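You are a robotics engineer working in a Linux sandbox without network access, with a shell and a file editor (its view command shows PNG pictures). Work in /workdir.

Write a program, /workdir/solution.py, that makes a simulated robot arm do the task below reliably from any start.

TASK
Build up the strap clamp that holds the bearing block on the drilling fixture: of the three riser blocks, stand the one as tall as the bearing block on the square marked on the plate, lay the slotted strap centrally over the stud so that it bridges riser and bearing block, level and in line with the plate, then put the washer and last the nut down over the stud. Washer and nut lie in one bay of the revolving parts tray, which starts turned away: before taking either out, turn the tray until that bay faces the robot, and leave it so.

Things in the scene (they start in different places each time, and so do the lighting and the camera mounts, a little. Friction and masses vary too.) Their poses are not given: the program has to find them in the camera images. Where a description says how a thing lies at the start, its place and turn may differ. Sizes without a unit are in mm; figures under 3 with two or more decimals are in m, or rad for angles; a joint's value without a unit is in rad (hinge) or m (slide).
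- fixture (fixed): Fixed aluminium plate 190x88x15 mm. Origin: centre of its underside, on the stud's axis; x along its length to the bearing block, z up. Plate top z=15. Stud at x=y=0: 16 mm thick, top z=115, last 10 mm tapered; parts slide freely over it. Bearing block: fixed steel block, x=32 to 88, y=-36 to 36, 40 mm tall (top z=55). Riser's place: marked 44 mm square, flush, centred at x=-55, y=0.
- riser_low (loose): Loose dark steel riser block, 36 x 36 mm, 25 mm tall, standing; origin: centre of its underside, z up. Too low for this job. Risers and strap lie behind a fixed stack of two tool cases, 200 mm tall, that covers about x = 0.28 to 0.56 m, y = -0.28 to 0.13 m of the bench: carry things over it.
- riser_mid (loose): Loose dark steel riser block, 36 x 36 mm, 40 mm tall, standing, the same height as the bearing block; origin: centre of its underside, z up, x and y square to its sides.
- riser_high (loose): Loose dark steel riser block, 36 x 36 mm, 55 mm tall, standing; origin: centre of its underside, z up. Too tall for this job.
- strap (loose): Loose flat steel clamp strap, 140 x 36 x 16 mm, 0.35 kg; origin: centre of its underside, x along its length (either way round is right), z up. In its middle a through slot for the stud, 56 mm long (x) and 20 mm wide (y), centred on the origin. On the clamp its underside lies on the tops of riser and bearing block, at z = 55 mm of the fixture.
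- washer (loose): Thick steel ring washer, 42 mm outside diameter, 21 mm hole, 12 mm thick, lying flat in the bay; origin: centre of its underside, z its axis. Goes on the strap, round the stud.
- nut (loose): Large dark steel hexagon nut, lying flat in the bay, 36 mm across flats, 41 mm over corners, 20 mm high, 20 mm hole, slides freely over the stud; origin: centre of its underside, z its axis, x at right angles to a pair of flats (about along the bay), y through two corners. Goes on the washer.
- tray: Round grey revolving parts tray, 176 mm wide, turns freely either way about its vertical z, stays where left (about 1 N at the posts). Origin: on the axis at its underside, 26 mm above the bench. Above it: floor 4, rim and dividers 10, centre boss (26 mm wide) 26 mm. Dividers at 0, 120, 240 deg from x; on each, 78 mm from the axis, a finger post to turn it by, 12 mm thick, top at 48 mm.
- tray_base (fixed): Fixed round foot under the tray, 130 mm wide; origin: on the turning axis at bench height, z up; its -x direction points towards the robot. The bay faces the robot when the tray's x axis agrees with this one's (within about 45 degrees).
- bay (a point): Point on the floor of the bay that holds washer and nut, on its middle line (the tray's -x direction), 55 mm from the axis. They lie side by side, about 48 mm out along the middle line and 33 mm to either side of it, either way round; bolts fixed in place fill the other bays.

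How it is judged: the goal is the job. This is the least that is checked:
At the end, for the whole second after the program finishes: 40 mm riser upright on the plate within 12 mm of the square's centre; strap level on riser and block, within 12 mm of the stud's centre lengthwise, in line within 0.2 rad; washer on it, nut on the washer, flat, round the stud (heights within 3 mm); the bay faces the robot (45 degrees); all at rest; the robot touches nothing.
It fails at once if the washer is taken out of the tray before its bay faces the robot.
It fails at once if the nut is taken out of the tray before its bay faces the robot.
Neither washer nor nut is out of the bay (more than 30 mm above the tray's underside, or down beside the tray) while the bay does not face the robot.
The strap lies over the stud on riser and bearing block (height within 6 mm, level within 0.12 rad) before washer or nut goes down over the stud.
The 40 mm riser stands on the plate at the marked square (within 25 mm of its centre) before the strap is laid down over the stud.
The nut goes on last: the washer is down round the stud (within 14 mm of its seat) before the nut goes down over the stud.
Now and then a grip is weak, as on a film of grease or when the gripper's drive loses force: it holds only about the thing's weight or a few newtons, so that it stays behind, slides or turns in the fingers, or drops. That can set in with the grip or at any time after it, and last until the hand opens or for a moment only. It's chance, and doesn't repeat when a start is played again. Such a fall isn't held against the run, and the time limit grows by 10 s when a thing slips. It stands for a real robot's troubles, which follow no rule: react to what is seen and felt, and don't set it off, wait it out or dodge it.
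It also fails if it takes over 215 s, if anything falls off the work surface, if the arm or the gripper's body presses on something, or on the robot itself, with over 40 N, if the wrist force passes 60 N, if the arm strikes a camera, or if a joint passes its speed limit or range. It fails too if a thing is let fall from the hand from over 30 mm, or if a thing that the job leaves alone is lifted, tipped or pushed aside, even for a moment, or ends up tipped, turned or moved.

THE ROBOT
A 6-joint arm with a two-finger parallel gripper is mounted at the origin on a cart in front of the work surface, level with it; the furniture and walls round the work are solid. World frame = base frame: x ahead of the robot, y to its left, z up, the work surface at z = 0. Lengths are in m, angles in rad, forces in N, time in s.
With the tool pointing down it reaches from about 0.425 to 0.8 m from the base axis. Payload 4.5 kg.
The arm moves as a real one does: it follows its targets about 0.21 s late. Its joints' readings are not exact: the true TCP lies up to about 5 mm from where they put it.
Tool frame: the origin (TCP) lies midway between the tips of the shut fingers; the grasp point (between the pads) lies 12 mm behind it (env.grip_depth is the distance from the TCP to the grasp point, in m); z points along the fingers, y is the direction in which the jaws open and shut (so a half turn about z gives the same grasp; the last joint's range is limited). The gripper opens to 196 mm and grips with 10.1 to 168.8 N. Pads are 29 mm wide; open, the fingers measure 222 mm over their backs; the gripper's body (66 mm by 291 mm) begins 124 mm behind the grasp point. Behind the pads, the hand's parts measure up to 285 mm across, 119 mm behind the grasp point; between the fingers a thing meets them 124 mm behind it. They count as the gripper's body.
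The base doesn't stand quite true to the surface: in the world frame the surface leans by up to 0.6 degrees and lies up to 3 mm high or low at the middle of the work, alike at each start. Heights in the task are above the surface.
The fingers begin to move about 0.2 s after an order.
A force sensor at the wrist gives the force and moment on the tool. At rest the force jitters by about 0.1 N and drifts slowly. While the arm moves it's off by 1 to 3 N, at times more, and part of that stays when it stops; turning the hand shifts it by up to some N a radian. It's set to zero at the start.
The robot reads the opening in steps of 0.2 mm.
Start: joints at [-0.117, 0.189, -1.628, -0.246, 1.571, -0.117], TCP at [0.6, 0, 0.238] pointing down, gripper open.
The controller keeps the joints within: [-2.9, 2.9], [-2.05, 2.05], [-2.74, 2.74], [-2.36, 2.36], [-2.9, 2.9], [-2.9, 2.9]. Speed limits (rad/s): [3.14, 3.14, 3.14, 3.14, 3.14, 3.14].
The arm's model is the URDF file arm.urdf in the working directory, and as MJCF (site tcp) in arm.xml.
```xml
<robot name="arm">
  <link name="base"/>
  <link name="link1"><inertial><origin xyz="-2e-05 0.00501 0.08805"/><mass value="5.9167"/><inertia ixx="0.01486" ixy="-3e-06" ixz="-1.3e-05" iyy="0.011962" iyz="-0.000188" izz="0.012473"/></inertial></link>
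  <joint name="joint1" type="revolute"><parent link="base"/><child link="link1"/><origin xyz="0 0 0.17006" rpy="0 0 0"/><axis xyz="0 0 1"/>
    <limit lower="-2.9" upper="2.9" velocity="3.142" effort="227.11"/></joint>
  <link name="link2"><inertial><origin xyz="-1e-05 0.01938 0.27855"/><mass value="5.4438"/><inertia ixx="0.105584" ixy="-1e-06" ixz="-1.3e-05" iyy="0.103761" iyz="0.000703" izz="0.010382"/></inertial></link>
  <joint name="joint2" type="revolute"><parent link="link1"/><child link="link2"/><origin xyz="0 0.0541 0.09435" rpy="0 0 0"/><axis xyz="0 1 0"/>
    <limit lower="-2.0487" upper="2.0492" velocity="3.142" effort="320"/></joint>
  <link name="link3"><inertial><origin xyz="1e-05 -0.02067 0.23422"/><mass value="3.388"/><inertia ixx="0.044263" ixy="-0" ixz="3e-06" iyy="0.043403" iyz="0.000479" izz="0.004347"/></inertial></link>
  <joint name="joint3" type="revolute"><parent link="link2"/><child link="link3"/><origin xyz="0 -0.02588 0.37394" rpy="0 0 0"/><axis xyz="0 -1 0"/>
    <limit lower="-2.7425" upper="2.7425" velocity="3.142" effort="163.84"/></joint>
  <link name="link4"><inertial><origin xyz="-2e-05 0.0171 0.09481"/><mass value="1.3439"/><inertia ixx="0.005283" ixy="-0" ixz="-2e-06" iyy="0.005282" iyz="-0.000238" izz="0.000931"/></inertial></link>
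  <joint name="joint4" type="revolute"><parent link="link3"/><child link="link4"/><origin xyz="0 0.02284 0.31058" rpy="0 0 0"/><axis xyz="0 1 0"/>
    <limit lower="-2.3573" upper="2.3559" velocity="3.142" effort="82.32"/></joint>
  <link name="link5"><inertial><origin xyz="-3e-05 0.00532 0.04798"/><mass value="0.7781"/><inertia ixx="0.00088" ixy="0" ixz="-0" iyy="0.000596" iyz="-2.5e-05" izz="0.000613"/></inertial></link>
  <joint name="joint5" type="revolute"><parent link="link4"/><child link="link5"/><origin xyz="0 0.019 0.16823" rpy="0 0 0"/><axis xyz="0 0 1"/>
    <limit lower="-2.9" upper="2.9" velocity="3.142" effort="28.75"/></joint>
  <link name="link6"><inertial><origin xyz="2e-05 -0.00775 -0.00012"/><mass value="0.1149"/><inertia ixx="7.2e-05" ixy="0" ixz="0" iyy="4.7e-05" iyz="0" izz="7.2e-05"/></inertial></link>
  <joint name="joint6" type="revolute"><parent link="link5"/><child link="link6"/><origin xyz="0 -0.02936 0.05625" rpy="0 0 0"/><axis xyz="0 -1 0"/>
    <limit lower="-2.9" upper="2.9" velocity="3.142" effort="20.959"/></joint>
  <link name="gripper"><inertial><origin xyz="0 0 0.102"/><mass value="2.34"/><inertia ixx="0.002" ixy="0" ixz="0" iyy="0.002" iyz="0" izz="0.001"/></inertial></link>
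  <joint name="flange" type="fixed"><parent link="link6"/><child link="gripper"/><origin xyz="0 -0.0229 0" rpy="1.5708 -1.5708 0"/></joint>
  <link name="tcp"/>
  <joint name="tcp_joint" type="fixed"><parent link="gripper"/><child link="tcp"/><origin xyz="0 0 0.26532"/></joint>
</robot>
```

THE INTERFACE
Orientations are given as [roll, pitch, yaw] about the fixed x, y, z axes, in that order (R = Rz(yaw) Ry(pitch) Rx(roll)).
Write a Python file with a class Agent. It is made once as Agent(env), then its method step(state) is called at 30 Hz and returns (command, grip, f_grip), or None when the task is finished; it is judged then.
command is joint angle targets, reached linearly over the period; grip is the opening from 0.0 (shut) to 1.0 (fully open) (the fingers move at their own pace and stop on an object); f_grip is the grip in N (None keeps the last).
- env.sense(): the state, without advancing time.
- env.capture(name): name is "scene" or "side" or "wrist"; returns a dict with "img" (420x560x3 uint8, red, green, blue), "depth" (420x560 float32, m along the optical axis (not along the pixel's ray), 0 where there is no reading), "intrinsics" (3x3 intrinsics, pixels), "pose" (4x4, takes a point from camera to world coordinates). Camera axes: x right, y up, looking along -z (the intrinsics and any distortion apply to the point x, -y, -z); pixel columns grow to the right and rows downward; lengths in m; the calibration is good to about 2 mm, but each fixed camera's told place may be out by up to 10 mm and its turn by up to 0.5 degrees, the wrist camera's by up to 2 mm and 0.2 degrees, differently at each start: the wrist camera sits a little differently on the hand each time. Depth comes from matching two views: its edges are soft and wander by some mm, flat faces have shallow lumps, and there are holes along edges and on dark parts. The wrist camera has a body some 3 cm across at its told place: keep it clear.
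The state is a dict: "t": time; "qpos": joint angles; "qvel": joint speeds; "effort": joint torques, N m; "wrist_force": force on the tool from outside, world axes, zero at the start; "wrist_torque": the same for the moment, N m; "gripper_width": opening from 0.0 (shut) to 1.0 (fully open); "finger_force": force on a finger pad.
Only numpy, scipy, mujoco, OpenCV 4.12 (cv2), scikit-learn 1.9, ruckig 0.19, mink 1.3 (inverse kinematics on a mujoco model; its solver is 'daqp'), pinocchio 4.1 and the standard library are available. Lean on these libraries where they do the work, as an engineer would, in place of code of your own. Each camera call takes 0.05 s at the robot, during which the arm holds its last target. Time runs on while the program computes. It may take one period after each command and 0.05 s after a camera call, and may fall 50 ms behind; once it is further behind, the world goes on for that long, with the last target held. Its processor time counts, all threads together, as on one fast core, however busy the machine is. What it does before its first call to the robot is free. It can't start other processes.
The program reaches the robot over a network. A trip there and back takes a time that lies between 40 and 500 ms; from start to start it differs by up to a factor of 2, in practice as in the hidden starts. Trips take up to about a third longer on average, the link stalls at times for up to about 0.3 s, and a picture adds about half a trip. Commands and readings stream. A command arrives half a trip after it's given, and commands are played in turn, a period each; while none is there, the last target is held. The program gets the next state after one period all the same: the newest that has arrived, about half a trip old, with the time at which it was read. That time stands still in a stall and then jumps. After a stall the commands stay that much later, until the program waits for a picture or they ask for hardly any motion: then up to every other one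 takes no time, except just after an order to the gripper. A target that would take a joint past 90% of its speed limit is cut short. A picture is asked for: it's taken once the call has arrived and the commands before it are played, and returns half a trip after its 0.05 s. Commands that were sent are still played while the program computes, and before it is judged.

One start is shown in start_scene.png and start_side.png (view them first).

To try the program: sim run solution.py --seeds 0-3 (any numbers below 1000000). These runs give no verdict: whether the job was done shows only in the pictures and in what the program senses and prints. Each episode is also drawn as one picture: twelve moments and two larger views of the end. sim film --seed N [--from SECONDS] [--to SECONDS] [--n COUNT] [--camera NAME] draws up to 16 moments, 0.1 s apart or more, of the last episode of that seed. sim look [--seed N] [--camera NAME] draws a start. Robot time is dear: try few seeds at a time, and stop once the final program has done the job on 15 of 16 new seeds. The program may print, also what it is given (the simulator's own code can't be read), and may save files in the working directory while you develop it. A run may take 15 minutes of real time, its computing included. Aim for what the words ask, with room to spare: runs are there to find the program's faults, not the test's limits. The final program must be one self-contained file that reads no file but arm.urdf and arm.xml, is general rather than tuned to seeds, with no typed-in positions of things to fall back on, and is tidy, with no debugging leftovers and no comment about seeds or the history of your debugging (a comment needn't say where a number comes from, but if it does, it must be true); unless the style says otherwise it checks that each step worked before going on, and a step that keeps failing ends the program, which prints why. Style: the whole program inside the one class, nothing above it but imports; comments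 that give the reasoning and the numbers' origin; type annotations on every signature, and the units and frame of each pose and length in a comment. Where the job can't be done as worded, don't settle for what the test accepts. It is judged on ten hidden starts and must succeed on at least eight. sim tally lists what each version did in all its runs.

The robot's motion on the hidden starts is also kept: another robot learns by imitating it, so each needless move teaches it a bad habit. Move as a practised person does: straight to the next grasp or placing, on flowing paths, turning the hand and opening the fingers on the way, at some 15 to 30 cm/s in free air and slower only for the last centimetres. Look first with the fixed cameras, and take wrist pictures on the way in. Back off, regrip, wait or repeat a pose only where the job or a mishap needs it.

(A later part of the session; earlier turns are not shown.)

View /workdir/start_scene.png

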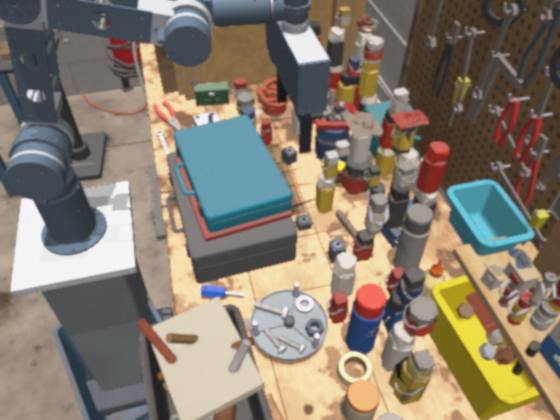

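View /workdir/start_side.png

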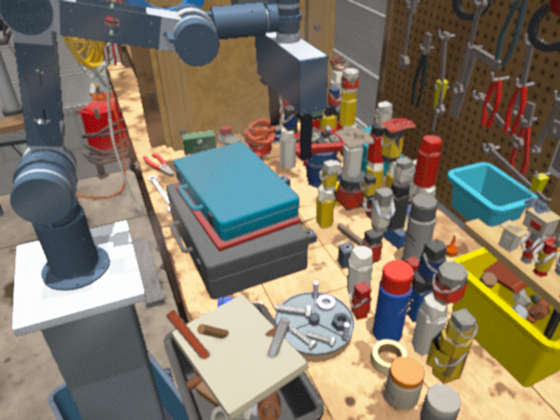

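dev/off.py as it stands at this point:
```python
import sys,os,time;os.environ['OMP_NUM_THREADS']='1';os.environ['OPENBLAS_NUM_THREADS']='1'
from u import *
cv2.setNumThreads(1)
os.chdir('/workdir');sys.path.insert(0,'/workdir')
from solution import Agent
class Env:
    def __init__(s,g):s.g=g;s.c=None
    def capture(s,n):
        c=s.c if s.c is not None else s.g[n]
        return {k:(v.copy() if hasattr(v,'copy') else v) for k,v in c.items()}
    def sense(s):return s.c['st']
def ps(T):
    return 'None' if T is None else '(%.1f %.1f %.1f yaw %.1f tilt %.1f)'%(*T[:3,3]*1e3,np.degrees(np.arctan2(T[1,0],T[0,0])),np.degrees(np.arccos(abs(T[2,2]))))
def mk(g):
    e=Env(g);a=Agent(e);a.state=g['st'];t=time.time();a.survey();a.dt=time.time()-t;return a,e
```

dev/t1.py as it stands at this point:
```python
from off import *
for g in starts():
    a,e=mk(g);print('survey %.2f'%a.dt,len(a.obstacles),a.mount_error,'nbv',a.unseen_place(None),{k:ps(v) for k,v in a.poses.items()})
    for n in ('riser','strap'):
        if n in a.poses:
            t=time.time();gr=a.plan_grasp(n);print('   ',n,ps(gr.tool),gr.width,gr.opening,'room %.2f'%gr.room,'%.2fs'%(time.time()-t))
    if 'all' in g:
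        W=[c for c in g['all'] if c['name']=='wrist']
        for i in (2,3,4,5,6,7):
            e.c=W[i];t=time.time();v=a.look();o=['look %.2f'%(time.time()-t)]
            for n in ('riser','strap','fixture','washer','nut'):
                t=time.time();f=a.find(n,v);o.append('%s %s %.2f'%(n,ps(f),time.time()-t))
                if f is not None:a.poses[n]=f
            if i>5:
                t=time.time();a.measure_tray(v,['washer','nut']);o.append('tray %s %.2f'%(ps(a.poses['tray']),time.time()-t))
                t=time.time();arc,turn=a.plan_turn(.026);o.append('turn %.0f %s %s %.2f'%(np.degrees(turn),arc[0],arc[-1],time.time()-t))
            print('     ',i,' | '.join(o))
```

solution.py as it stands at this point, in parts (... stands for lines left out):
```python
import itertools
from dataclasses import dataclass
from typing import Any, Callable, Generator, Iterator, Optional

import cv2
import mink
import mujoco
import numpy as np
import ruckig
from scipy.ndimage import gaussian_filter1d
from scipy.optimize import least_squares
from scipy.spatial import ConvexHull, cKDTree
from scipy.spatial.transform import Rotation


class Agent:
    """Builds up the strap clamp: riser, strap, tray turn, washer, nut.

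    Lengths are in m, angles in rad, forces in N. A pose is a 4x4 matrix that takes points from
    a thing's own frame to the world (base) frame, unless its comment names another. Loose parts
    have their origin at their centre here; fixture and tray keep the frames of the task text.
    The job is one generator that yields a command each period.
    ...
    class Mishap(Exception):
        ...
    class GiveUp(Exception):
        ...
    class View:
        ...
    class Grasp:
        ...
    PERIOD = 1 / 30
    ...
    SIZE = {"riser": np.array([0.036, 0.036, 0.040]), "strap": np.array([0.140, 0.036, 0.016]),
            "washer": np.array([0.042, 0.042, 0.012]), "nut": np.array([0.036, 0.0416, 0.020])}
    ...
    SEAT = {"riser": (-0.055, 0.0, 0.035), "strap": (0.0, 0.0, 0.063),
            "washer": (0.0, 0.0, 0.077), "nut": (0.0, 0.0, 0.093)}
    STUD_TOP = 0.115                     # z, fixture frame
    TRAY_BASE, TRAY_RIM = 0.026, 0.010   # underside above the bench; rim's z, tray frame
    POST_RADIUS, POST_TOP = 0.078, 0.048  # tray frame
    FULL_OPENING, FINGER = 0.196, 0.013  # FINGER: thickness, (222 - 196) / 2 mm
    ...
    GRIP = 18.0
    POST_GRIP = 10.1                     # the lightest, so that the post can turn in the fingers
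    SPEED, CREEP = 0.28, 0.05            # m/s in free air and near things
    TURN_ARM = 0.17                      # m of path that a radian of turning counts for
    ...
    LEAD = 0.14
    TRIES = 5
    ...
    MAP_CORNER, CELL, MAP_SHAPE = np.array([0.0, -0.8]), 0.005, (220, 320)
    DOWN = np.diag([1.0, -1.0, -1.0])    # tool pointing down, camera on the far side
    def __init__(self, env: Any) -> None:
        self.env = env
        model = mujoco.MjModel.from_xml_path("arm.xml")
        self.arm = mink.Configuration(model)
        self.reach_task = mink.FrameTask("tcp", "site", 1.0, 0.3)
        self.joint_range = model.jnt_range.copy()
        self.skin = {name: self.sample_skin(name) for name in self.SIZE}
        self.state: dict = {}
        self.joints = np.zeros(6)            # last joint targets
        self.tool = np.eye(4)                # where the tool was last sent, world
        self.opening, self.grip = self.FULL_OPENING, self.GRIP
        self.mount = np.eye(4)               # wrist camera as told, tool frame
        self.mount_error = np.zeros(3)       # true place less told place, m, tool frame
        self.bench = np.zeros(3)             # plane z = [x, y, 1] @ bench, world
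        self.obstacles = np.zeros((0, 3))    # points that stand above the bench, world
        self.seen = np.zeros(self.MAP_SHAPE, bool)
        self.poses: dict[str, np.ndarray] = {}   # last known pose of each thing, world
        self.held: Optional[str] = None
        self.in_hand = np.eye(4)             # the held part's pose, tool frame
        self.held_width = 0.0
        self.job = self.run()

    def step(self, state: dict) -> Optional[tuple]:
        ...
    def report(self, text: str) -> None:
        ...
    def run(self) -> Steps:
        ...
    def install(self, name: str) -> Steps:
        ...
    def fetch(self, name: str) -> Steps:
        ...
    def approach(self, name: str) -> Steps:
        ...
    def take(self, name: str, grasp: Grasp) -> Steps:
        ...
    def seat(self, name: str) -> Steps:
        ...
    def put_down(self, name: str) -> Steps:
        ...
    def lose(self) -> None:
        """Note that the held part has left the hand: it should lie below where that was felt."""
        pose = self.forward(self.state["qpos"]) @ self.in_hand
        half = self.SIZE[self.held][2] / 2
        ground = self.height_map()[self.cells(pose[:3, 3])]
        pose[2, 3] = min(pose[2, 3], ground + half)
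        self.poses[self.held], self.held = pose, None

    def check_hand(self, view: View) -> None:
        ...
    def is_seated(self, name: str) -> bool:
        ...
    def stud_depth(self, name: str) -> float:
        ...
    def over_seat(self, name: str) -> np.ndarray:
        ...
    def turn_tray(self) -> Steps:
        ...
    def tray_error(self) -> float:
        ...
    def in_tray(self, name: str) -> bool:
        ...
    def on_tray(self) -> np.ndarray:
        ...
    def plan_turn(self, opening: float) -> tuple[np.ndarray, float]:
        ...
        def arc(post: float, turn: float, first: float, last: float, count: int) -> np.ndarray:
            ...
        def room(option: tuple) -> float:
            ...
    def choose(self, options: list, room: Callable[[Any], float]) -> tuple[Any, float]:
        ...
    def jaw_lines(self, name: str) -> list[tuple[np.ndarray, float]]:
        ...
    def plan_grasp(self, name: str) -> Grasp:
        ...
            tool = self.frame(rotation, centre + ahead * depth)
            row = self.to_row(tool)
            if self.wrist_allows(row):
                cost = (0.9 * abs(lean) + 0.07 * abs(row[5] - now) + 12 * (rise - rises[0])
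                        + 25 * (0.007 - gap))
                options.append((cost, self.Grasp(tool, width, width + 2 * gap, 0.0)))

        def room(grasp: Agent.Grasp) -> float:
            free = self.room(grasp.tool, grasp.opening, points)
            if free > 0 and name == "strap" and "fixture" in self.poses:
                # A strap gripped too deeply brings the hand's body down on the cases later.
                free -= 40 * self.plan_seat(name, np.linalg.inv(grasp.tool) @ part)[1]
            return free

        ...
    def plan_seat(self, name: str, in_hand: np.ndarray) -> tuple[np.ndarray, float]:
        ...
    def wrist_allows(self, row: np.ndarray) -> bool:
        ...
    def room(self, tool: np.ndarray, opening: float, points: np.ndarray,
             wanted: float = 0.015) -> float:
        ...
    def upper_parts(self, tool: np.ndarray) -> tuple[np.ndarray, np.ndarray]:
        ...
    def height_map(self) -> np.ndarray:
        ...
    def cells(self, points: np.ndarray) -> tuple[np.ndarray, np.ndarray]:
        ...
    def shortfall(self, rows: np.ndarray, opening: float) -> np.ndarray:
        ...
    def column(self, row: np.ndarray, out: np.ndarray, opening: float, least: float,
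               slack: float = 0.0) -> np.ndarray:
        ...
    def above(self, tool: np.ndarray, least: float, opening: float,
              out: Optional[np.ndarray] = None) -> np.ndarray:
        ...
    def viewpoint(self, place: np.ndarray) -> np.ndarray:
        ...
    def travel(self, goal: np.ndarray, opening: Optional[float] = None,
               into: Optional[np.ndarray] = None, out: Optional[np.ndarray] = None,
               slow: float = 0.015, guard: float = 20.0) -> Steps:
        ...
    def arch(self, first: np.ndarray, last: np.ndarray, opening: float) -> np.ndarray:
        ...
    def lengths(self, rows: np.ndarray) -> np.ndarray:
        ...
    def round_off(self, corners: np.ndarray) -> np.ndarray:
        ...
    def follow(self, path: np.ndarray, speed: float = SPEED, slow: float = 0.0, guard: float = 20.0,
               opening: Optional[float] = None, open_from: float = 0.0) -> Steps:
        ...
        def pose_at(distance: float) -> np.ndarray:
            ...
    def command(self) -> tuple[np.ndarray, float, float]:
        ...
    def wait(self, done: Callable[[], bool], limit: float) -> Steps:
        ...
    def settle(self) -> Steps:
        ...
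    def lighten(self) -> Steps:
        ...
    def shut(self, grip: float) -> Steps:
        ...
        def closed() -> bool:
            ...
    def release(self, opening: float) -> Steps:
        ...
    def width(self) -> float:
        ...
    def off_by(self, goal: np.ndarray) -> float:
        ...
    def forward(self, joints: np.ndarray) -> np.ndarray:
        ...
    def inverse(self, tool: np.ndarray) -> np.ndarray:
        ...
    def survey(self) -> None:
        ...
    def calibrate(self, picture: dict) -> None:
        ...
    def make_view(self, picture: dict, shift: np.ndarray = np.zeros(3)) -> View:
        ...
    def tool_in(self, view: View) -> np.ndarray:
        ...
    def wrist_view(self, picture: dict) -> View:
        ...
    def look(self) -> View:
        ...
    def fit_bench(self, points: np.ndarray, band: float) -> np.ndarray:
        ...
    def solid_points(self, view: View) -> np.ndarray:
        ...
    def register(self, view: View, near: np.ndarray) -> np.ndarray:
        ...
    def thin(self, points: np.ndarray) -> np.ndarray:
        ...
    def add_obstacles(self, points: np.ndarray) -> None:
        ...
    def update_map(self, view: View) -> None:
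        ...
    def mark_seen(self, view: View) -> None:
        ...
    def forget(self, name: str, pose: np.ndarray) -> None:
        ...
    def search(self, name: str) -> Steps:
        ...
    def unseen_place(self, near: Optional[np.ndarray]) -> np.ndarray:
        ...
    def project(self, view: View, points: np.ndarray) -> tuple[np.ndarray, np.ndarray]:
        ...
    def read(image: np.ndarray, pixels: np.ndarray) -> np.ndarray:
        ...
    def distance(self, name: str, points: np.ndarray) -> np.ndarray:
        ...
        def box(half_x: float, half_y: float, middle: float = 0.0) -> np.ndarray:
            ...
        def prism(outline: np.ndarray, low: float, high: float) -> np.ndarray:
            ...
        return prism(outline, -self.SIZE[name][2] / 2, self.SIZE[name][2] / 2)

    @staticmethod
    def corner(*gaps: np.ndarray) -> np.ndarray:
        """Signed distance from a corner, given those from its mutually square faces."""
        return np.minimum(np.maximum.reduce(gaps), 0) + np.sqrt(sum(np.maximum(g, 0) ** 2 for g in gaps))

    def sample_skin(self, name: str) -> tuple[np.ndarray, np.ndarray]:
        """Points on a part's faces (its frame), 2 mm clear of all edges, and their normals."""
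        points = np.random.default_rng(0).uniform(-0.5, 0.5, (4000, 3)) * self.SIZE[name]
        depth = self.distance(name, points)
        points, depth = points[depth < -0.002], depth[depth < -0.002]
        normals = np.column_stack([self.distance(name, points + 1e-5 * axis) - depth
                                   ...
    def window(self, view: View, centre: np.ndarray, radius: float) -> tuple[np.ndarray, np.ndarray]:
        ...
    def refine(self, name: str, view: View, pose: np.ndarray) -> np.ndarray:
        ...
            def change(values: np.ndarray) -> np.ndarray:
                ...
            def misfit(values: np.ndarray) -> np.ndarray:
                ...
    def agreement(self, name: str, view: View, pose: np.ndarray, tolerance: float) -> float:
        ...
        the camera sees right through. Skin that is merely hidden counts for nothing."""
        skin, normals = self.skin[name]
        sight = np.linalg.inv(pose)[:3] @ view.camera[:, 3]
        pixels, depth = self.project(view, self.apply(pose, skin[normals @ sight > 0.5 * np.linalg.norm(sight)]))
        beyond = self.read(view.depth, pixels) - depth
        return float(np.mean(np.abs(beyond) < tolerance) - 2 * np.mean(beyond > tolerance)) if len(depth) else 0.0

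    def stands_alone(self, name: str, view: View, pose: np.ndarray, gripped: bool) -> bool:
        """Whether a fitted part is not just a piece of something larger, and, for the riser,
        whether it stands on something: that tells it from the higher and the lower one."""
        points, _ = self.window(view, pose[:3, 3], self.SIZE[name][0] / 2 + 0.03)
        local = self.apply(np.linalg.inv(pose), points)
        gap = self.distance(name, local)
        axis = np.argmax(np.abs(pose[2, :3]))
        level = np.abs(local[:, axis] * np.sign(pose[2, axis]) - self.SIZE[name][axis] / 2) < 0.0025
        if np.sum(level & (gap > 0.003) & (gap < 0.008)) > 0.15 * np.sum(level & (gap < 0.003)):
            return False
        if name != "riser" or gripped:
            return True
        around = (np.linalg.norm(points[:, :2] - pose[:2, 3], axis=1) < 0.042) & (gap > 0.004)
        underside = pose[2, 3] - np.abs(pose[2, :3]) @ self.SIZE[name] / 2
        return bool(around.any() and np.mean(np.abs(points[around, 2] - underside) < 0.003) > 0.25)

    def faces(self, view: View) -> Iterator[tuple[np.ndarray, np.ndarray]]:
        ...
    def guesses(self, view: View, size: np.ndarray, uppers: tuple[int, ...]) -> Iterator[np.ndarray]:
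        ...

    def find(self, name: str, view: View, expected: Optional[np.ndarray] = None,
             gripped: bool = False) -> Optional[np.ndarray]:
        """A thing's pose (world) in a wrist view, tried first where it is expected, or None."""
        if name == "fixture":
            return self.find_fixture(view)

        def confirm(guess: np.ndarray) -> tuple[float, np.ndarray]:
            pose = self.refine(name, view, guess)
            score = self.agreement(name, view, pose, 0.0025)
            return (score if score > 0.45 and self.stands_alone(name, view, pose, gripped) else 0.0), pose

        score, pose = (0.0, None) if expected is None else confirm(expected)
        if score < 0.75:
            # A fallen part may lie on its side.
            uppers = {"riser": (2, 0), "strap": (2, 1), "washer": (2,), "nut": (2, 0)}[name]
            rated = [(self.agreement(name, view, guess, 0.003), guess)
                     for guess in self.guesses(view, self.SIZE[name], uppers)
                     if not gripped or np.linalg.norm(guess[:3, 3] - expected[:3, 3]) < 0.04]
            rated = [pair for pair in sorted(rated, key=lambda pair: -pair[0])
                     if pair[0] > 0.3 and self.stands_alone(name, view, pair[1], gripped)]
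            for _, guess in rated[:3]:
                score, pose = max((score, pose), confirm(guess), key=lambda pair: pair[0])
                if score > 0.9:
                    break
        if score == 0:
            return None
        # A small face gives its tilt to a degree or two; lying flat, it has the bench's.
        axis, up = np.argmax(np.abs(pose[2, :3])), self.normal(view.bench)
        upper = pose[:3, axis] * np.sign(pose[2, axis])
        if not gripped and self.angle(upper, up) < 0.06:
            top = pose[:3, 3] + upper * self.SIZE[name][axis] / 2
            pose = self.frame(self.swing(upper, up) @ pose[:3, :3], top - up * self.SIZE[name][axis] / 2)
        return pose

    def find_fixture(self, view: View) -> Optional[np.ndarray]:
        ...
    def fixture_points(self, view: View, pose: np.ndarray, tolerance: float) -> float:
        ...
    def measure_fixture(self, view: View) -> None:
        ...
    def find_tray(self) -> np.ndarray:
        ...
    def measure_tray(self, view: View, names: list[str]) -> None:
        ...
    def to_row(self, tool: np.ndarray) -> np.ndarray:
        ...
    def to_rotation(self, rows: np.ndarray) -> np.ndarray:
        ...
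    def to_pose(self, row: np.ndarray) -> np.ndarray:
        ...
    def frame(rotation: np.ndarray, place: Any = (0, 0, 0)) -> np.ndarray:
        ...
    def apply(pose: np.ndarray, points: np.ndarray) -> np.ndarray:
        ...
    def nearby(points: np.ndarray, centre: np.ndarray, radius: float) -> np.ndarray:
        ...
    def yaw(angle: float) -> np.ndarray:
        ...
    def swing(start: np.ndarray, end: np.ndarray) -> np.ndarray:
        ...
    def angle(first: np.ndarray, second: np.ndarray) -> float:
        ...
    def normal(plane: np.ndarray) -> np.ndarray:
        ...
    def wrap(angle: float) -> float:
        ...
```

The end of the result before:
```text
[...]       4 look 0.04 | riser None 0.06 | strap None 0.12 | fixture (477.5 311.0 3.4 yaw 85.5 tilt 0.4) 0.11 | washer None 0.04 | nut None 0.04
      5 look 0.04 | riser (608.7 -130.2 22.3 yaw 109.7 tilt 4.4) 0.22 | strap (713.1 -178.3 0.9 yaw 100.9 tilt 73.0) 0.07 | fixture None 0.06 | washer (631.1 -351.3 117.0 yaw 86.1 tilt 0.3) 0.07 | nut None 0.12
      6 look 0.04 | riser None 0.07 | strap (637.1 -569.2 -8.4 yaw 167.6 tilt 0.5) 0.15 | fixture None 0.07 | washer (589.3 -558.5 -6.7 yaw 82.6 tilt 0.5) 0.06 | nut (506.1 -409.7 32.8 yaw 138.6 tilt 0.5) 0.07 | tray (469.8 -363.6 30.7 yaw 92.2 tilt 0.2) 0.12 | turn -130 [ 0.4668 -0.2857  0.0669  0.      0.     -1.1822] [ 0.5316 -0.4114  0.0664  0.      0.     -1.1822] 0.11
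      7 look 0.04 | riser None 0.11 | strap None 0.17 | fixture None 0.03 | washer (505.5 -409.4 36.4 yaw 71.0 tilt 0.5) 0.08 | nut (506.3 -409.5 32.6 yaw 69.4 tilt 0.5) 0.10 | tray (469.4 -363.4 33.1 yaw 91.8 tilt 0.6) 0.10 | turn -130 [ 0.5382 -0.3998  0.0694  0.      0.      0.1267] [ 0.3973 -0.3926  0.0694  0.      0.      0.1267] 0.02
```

```bash
cd /workdir; cat > dev/ed.py <<'E'
class Ed:
    def __init__(s): s.s=open('/workdir/solution.py').read()
    def rep(s,a,b):
        assert s.s.count(a)==1,(s.s.count(a),a); s.s=s.s.replace(a,b)
    def fn(s,name,new):
        import re
        m=re.search(r'^(    @staticmethod\n)?    def %s\(.*?(?=^    (def |@|# ---)|\Z)'%name,s.s[s.s.index('class Agent'):],re.S|re.M)
        if m.group(1):
            pass
        o=s.s.index('class Agent'); s.s=s.s[:o+m.start()]+(new.strip('\n')+'\n\n' if new.strip() else '')+s.s[o+m.end():]
    def save(s): open('/workdir/solution.py','w').write(s.s.rstrip('\n')+'\n')
E
cd dev; python - <<'E'
from ed import Ed
e=Ed()
e.rep('self.skin = {name: self.sample_skin(name) for name in self.SIZE}','self.probes = {(name, axis): self.make_probes(name, axis) for name in self.SIZE for axis in range(3)}')
e.fn('sample_skin','''
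    def make_probes(self, name: str, axis: int) -> list[np.ndarray]:
        """Test points (part frame) in the plane of the face square to an axis: on the face,
        in a moat round it, and in its hole, all at least 2 mm from its soft edges."""
        grid = np.indices((161, 161)).transpose(1, 2, 0) * 0.001 - 0.08
        points = np.insert(grid, axis, self.SIZE[name][axis] / 2 - 0.0003, axis=2)
        face = (self.distance(name, points.reshape(-1, 3)) < 0).reshape(161, 161)
        inside, outside = distance_transform_edt(face), distance_transform_edt(~face)
        hole = binary_fill_holes(face) & ~face
        masks = inside > 2, (outside > 3) & (outside < 6) & ~hole, (outside > 2) & hole
        return [points[mask][::mask.sum() // 150 + 1] for mask in masks if mask.any()]
''')
e.rep('from scipy.ndimage import gaussian_filter1d','from scipy.ndimage import binary_fill_holes, distance_transform_edt, gaussian_filter1d')
e.fn('agreement','''
    def agreement(self, name: str, view: View, pose: np.ndarray) -> float:
        """How well (at most 1) the depth bears out a part at a pose (world): the camera must
        meet its upper face, and see past that face's plane round it and through its hole.
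        What is hidden behind something nearer counts neither for nor against."""
        axis = np.argmax(np.abs(pose[2, :3]))
        scores = []
        for probes in self.probes[name, axis]:
            pixels, depth = self.project(view, self.apply(pose, probes * np.sign(pose[2, axis])))
            reading = self.read(view.depth, pixels)
            met, passed = np.abs(reading - depth) < 0.0028, reading - depth >= 0.0028
            if scores:
                scores.append((passed.sum() - met.sum() + 5) / (passed.sum() + met.sum() + 5))
            else:
                scores.append(met.mean() - 2 * passed.mean())
        return float(np.prod(np.maximum(scores, 0)))
''')
e.fn('stands_alone','''
    def is_supported(self, name: str, view: View, pose: np.ndarray) -> bool:
        """Whether a part at this pose (world) would rest on what is seen round it. That tells
        the riser from the higher and the lower one, and the washer from the nut."""
        points, _ = self.window(view, pose[:3, 3], self.SIZE[name][0] / 2 + 0.03)
        level = np.column_stack([points[:, :2], np.full(len(points), pose[2, 3])])
        gap = self.distance(name, self.apply(np.linalg.inv(pose), level))
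        around = points[(gap > 0.003) & (gap < 0.018), 2]
        underside = pose[2, 3] - np.abs(pose[2, :3]) @ self.SIZE[name] / 2
        return bool(np.sum(np.abs(around - underside) < 0.003) > 0.2 * len(around))
''')
a=e.s.index('        def confirm(guess');b=e.s.index('        # A small face gives its tilt')
e.s=e.s[:a]+'''        def confirm(guess: np.ndarray) -> tuple[float, np.ndarray]:
            pose = self.refine(name, view, guess)
            return self.agreement(name, view, pose), pose

        score, pose = (0.0, None) if expected is None else confirm(expected)
        if score < 0.6:
            # Only a part that has fallen may lie on its side.
            side = {"riser": (0,), "strap": (1,), "washer": (), "nut": (0,)}[name]
            guesses = self.guesses(view, self.SIZE[name], (2, *side) if name in self.fallen else (2,))
            rated = [(self.agreement(name, view, guess), guess) for guess in guesses
                     if not gripped or np.linalg.norm(guess[:3, 3] - expected[:3, 3]) < 0.04]
            rated = (pair for pair in sorted(rated, key=lambda pair: -pair[0])
                     if pair[0] > 0.2 and (gripped or self.is_supported(name, view, pair[1])))
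            for _, guess in itertools.islice(rated, 3):
                score, pose = max((score, pose), confirm(guess), key=lambda pair: pair[0])
                if score > 0.9:
                    break
        if score < 0.4:
            return None
'''+e.s[b:]
e.rep('        self.held: Optional','        self.fallen: set[str] = set()\n        self.held: Optional')
e.rep('        self.poses[self.held], self.held = pose, None','        self.fallen.add(self.held)\n        self.poses[self.held], self.held = pose, None')
e.save()
E
cat > t2.py <<'E'
from off import *
G=starts();ims=[]
def hand(im,a,T,op,w2p):
    for b,col in ((((-.033,.033),(-.1455,.1455),(-.1355,)),(255,255,255)),(((-.0145,.0145),(op/2,op/2+.013),(0,)),(0,0,255)),(((-.0145,.0145),(-op/2,-op/2-.013),(0,)),(0,0,255))):
        import itertools
        P=a.apply(T,np.array(list(itertools.product(*b))))[[0,1,3,2]];cv2.polylines(im,[w2p(P)],True,col,1)
w2p=lambda P:np.c_[(.42-P[:,1])*1000,(.8-P[:,0])*1000].astype(np.int32)
for g in G:
    a,e=mk(g);P=a.obstacles[np.argsort(a.obstacles[:,2])]
    im=np.zeros((320,880,3),np.uint8);px=w2p(P);col=hcol(P[:,2:3],0,.25)[:,0]
    for (u,v),c in zip(px,col):
        if 0<=u<880 and 0<=v<320: im[max(v-1,0):v+2,max(u-1,0):u+2]=c
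    t=''
    for n in ('riser','strap'):
        if n in a.poses:
            gr=a.plan_grasp(n);hand(im,a,gr.tool,gr.opening,w2p);t+=' %s %.2f'%(n,gr.room);print(n,ps(a.poses[n]),ps(gr.tool),gr.room)
    cv2.putText(im,t,(0,15),0,.6,(255,255,255));ims.append(im)
cv2.imwrite('dev/a.png',np.vstack([np.hstack(ims[i:i+2]) for i in range(0,10,2)]))
E
python t2.py; python t1.py | grep look | sed 's/| turn.*//; s/| [a-z]* None [0-9.]*//g'
```

View /workdir/dev/a.png

```text
riser (632.1 -160.0 22.0 yaw 171.8 tilt 0.5) (632.5 -160.1 20.0 yaw -8.2 tilt 11.7) 0.6157186070878738
strap (619.0 107.5 11.9 yaw 74.0 tilt 0.5) (619.4 107.5 8.4 yaw -16.0 tilt 5.6) 0.7401710494565151
riser (670.4 91.3 19.6 yaw 79.1 tilt 0.3) (670.3 91.3 14.6 yaw -10.9 tilt 0.3) -0.38588465636857755
strap (600.1 138.4 8.0 yaw 77.8 tilt 0.3) (600.1 138.5 3.0 yaw -12.2 tilt 0.3) 0.8514085035305741
riser (690.2 98.5 19.7 yaw 87.2 tilt 0.4) (690.6 98.5 17.7 yaw -2.8 tilt 11.7) -0.27320850850228917
strap (616.4 126.0 8.1 yaw 81.7 tilt 0.4) (616.7 125.9 4.7 yaw -8.3 tilt 5.7) 1.0
riser (634.2 -135.8 17.8 yaw 155.9 tilt 4.7) (634.0 -136.0 15.8 yaw 66.3 tilt 7.3) -0.7400893162240396
strap (603.2 135.5 7.9 yaw 86.1 tilt 0.5) (602.8 135.6 5.9 yaw -3.8 tilt 12.3) -0.09234333830700814
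riser (606.7 -132.5 17.3 yaw 161.8 tilt 0.4) (607.0 -132.6 13.8 yaw -18.3 tilt 5.7) -0.18313460730519743
strap (679.7 180.6 6.5 yaw 102.7 tilt 0.4) (680.1 180.7 4.5 yaw 12.7 tilt 11.9) -0.7231769644292004
riser (614.5 -49.9 16.5 yaw 74.0 tilt 0.5) (614.4 -49.8 11.5 yaw -16.0 tilt 0.5) 0.49357998524952157
riser (642.5 14.8 19.9 yaw 87.6 tilt 0.4) (642.9 14.8 17.9 yaw -2.5 tilt 11.8) 0.8604231707989763
strap (613.2 202.6 9.1 yaw 90.0 tilt 0.4) (612.9 202.6 11.6 yaw -0.1 tilt 5.8) 1.0
riser (633.8 -288.5 17.0 yaw 176.7 tilt 0.3) (633.4 -288.5 15.0 yaw -3.3 tilt 12.3) 0.010819112114565654
strap (641.2 157.2 5.7 yaw 93.1 tilt 0.3) (641.5 157.2 2.2 yaw 3.1 tilt 5.8) 1.0
riser (662.9 72.3 21.7 yaw 6.1 tilt 0.5) (662.9 72.4 16.7 yaw 6.1 tilt 0.5) -0.13405429929763496
strap (641.6 217.5 10.7 yaw 112.7 tilt 0.5) (640.8 217.1 14.7 yaw 22.6 tilt 11.9) 0.08945831291545063
riser (607.9 -131.5 22.1 yaw 16.6 tilt 0.2) (607.9 -131.5 17.1 yaw 16.6 tilt 0.2) 1.0
strap (674.8 124.3 10.7 yaw 91.5 tilt 0.2) (674.0 124.3 14.7 yaw 1.5 tilt 11.9) 0.7594506717954923
      2 look 0.04 | riser (642.1 13.1 19.5 yaw 178.2 tilt 0.4) 0.09 | strap (613.5 201.3 8.2 yaw 90.6 tilt 0.4) 0.06   
      3 look 0.05  | strap (614.5 200.3 7.7 yaw 90.4 tilt 0.3) 0.06 | fixture (443.7 296.3 0.7 yaw 83.9 tilt 0.2) 0.09  
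      4 look 0.04  | strap (614.1 199.6 7.5 yaw 90.4 tilt 0.4) 0.06 | fixture (443.9 296.2 0.8 yaw 83.7 tilt 0.2) 0.09  
      5 look 0.04 | riser (643.5 14.9 21.1 yaw 176.3 tilt 0.5) 0.05   | washer (520.4 -355.1 33.3 yaw 45.7 tilt 0.5) 0.08 
      6 look 0.04    | washer (521.2 -354.3 34.4 yaw 87.6 tilt 0.7) 0.06 | nut (499.7 -417.7 37.9 yaw 93.7 tilt 0.7) 0.05 | tray (464.9 -370.1 27.6 yaw 160.5 tilt 0.1) 0.11 
      7 look 0.06    | washer (521.0 -354.7 34.4 yaw 25.0 tilt 0.7) 0.05 | nut (500.0 -418.2 38.1 yaw 95.3 tilt 0.7) 0.05 | tray (464.6 -370.9 28.5 yaw 160.5 tilt 0.3) 0.09 
      2 look 0.04  | strap (640.8 155.6 5.8 yaw 93.2 tilt 0.2) 0.05   
      3 look 0.04   | fixture (424.6 265.9 -1.1 yaw 81.6 tilt 0.2) 0.09  
      4 look 0.04   | fixture (424.7 266.2 -0.7 yaw 81.8 tilt 0.4) 0.08  
      5 look 0.04 | riser (634.4 -288.4 16.2 yaw 86.1 tilt 0.3) 0.08    | nut (524.3 -446.0 36.2 yaw 24.3 tilt 0.3) 0.08
      6 look 0.04 | riser (638.1 -286.2 16.4 yaw 88.2 tilt 0.5) 0.07   | washer (459.0 -444.7 31.3 yaw 126.1 tilt 0.5) 0.05  | tray (490.4 -396.5 25.4 yaw 91.0 tilt 0.2) 0.11 
      7 look 0.04 | riser (638.3 -287.1 16.7 yaw 175.4 tilt 0.5) 0.07   | washer (458.3 -444.4 32.1 yaw 125.3 tilt 0.5) 0.06 | nut (525.6 -444.0 36.5 yaw 26.5 tilt 0.5) 0.09 | tray (490.8 -395.9 28.5 yaw 90.2 tilt 0.5) 0.12 
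      2 look 0.04 | riser (662.3 70.5 21.2 yaw 6.3 tilt 0.4) 0.05 | strap (640.6 215.8 9.6 yaw 113.4 tilt 0.4) 0.06   
      3 look 0.05  | strap (640.7 214.0 8.5 yaw 112.3 tilt 0.4) 0.04 | fixture (443.0 326.7 2.8 yaw 84.1 tilt 0.2) 0.08  
      4 look 0.04   | fixture (443.2 325.6 2.7 yaw 84.1 tilt 0.1) 0.09  
      5 look 0.04     | nut (533.0 -411.4 39.2 yaw 172.8 tilt 0.5) 0.06
      6 look 0.04    | washer (477.9 -447.3 34.7 yaw 135.4 tilt 0.7) 0.06 | nut (534.4 -409.9 39.7 yaw 49.5 tilt 0.7) 0.05 | tray (479.1 -388.2 28.8 yaw 123.8 tilt 0.2) 0.12 
      7 look 0.04    | washer (478.6 -448.7 35.1 yaw 47.1 tilt 0.7) 0.07 | nut (534.4 -410.7 40.0 yaw 169.2 tilt 0.7) 0.05 | tray (479.5 -388.8 30.9 yaw 123.1 tilt 0.4) 0.11 
      2 look 0.04  | strap (674.5 122.9 10.9 yaw 91.2 tilt 0.2) 0.06 | fixture (477.9 312.8 4.1 yaw 85.8 tilt 0.4) 0.13  
      3 look 0.04   | fixture (477.7 311.2 3.5 yaw 85.5 tilt 0.4) 0.08  
      4 look 0.04   | fixture (477.5 311.0 3.4 yaw 85.5 tilt 0.4) 0.09  
      5 look 0.04 | riser (608.7 -130.2 22.3 yaw 19.8 tilt 4.4) 0.09    
      6 look 0.04    | washer (505.6 -409.5 36.6 yaw 46.0 tilt 0.5) 0.06 | nut (439.2 -412.2 41.3 yaw 85.2 tilt 0.5) 0.07 | tray (469.8 -363.6 30.7 yaw 92.2 tilt 0.2) 0.11 
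      7 look 0.04    | washer (505.5 -409.4 36.4 yaw 71.0 tilt 0.5) 0.06  | tray (469.4 -363.4 33.1 yaw 91.8 tilt 0.6) 0.10
```

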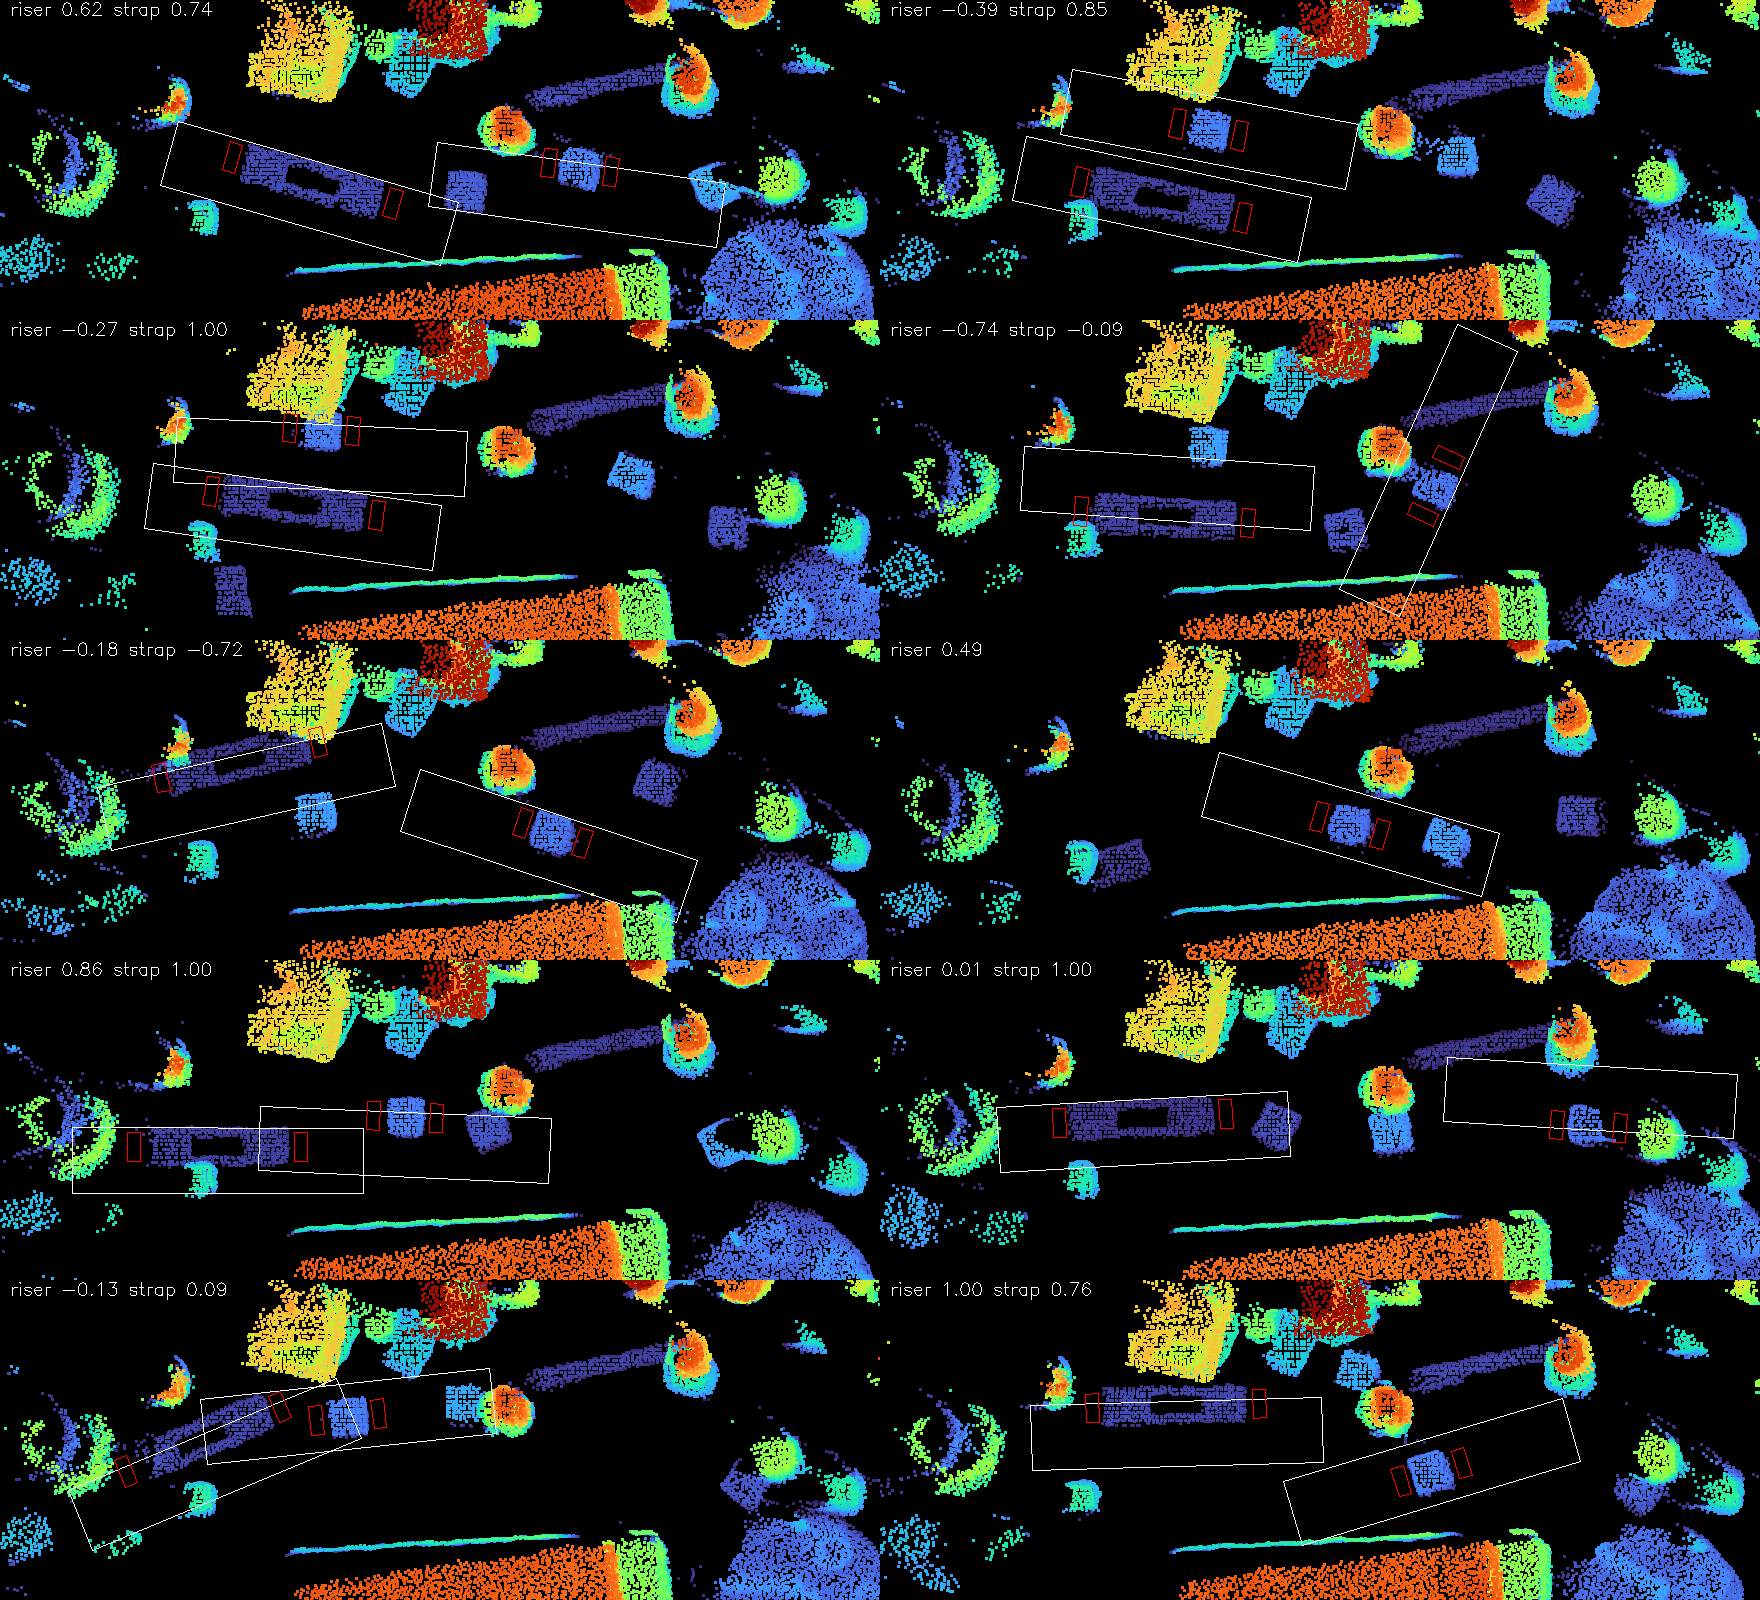

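```bash
cd /workdir; cat > dev/mk.py <<'E'
import sys
s=open('/workdir/solution.py').read().replace('class Agent:','class Base:').replace('Agent.Grasp','Base.Grasp')
open('/workdir/dev/_run.py','w').write(s+'\n\n'+open(sys.argv[1]).read())
E
cat > dev/probe.py <<'E'
class Agent(Base):
    def run(s):
        s.survey()
        for xy in ((0.5,0.0),(0.675,-0.09),(0.725,0.11)):
            h=s.height_map()[s.cells(np.array(xy))]
            T=s.frame(s.DOWN,(*xy,h+0.004))
            yield from s.travel(T,0.0,into=np.array([0,0,1.]))
            yield from s.wait(lambda:False,.6)
            f0=s.state['wrist_force'].copy();o=[]
            for k in range(12):
                s.tool[2,3]-=0.001;s.joints=s.inverse(s.tool)
                yield from s.wait(lambda:False,.7)
                f=s.state['wrist_force']-f0
                o.append('%.1f/%.1f:%.1f'%((s.tool[2,3]-h)*1e3,(s.forward(s.state['qpos'])[2,3]-h)*1e3,f[2]))
                if abs(f[2])>15:break
            print(xy,h,o)
E
python dev/mk.py dev/probe.py; sim run dev/_run.py --seeds 10
```

```text
seed 10: ran (30.77 s, 0.25 s of it while the program computed)
  peaks (forces smoothed over 0.04 s; joint_speed as a share of its limit): {'wrist_N': 42.64, 'joint_speed': 0.27}
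  printed:
    (0.5, 0.0) 0.20013794 ['3.0/3.5:0.2', '2.0/2.0:-0.0', '1.0/1.0:-0.3', '-0.0/0.0:-0.1', '-1.0/-1.0:-0.2', '-2.0/-2.0:-0.2', '-3.0/-2.8:3.4', '-4.0/-3.0:30.8']
    (0.675, -0.09) 0.1995305 ['24.1/24.4:-0.3', '23.1/23.2:0.1', '22.1/22.1:0.2', '21.1/21.1:0.0', '20.1/20.1:0.0', '19.1/19.1:0.1', '18.1/18.1:-0.0', '17.1/17.1:-0.2', '16.1/16.1:-0.3', '15.1/15.1:-0.1', '14.1/14.1:-0.2', '13.1/13.1:-0.3']
    (0.725, 0.11) 0.12939073 ['3.0/3.1:-0.1', '2.0/2.0:-0.0', '1.0/1.0:-0.1', '-0.0/0.0:-0.1', '-1.0/-1.0:-0.1', '-2.0/-2.0:0.2', '-3.0/-3.0:-0.2', '-4.0/-4.0:-0.2', '-5.0/-5.0:-0.1', '-6.0/-6.0:-0.1', '-7.0/-7.0:-0.0', '-8.0/-8.0:-0.1']
seed 10 drawn, picture: /workdir/pics/film_11_10.png
1 run
```

```bash
cd /workdir; cat > dev/probe.py <<'E'
class Agent(Base):
    def run(s):
        s.survey()
        for xy in ((0.675,-0.09),(0.575,0.22)):
            yield from s.travel(s.viewpoint(np.array(xy)),0.0); yield from s.wait(lambda:False,.3); s.look()
            P=s.nearby(s.obstacles,np.array(xy),0.012);h=np.percentile(P[:,2],70)
            T=s.frame(s.DOWN,(*xy,h+0.004))
            yield from s.travel(T,0.0,into=np.array([0,0,1.]))
            yield from s.wait(lambda:False,.6)
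            f0=s.state['wrist_force'].copy();o=[]
            for k in range(16):
                s.tool[2,3]-=0.0007;s.joints=s.inverse(s.tool)
                yield from s.wait(lambda:False,.55)
                f=s.state['wrist_force']-f0
                o.append('%.1f/%.1f:%.1f'%((s.tool[2,3]-h)*1e3,(s.forward(s.state['qpos'])[2,3]-h)*1e3,f[2]))
                if abs(f[2])>4:break
            print(xy,h,o)
            s.tool[2,3]+=0.002;s.joints=s.inverse(s.tool)
            yield from s.wait(lambda:False,.6)
E
python dev/mk.py dev/probe.py; sim run dev/_run.py --seeds 10
```

```text
seed 10: ran (28.23 s, 0.25 s of it while the program computed)
  peaks (forces smoothed over 0.04 s; joint_speed as a share of its limit): {'wrist_N': 3.03, 'joint_speed': 0.22}
  printed:
    (0.675, -0.09) 0.19381269802607642 ['3.3/3.4:-0.3', '2.6/2.7:-0.2', '1.9/2.0:0.0', '1.2/1.3:-0.0', '0.5/0.6:-0.1', '-0.2/-0.1:0.2', '-0.9/-0.8:0.2', '-1.6/-1.5:0.3', '-2.3/-2.2:0.3', '-3.0/-2.9:-0.2', '-3.7/-3.6:-0.0', '-4.4/-4.3:-0.1', '-5.1/-5.0:0.1', '-5.8/-5.7:0.1', '-6.5/-6.4:0.2', '-7.2/-7.1:0.2']
    (0.575, 0.22) 0.0853994177044131 ['3.3/3.4:0.1', '2.6/2.7:0.0', '1.9/2.0:0.1', '1.2/1.3:0.1', '0.5/0.6:0.4', '-0.2/-0.1:0.3', '-0.9/-0.8:0.3', '-1.6/-1.5:0.2', '-2.3/-2.2:0.3', '-3.0/-2.9:0.4', '-3.7/-3.6:0.3', '-4.4/-4.3:0.4', '-5.1/-5.0:0.3', '-5.8/-5.7:0.4', '-6.5/-6.4:0.3', '-7.2/-7.1:0.3']
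seed 10 drawn, picture: /workdir/pics/film_12_10.png
1 run
```

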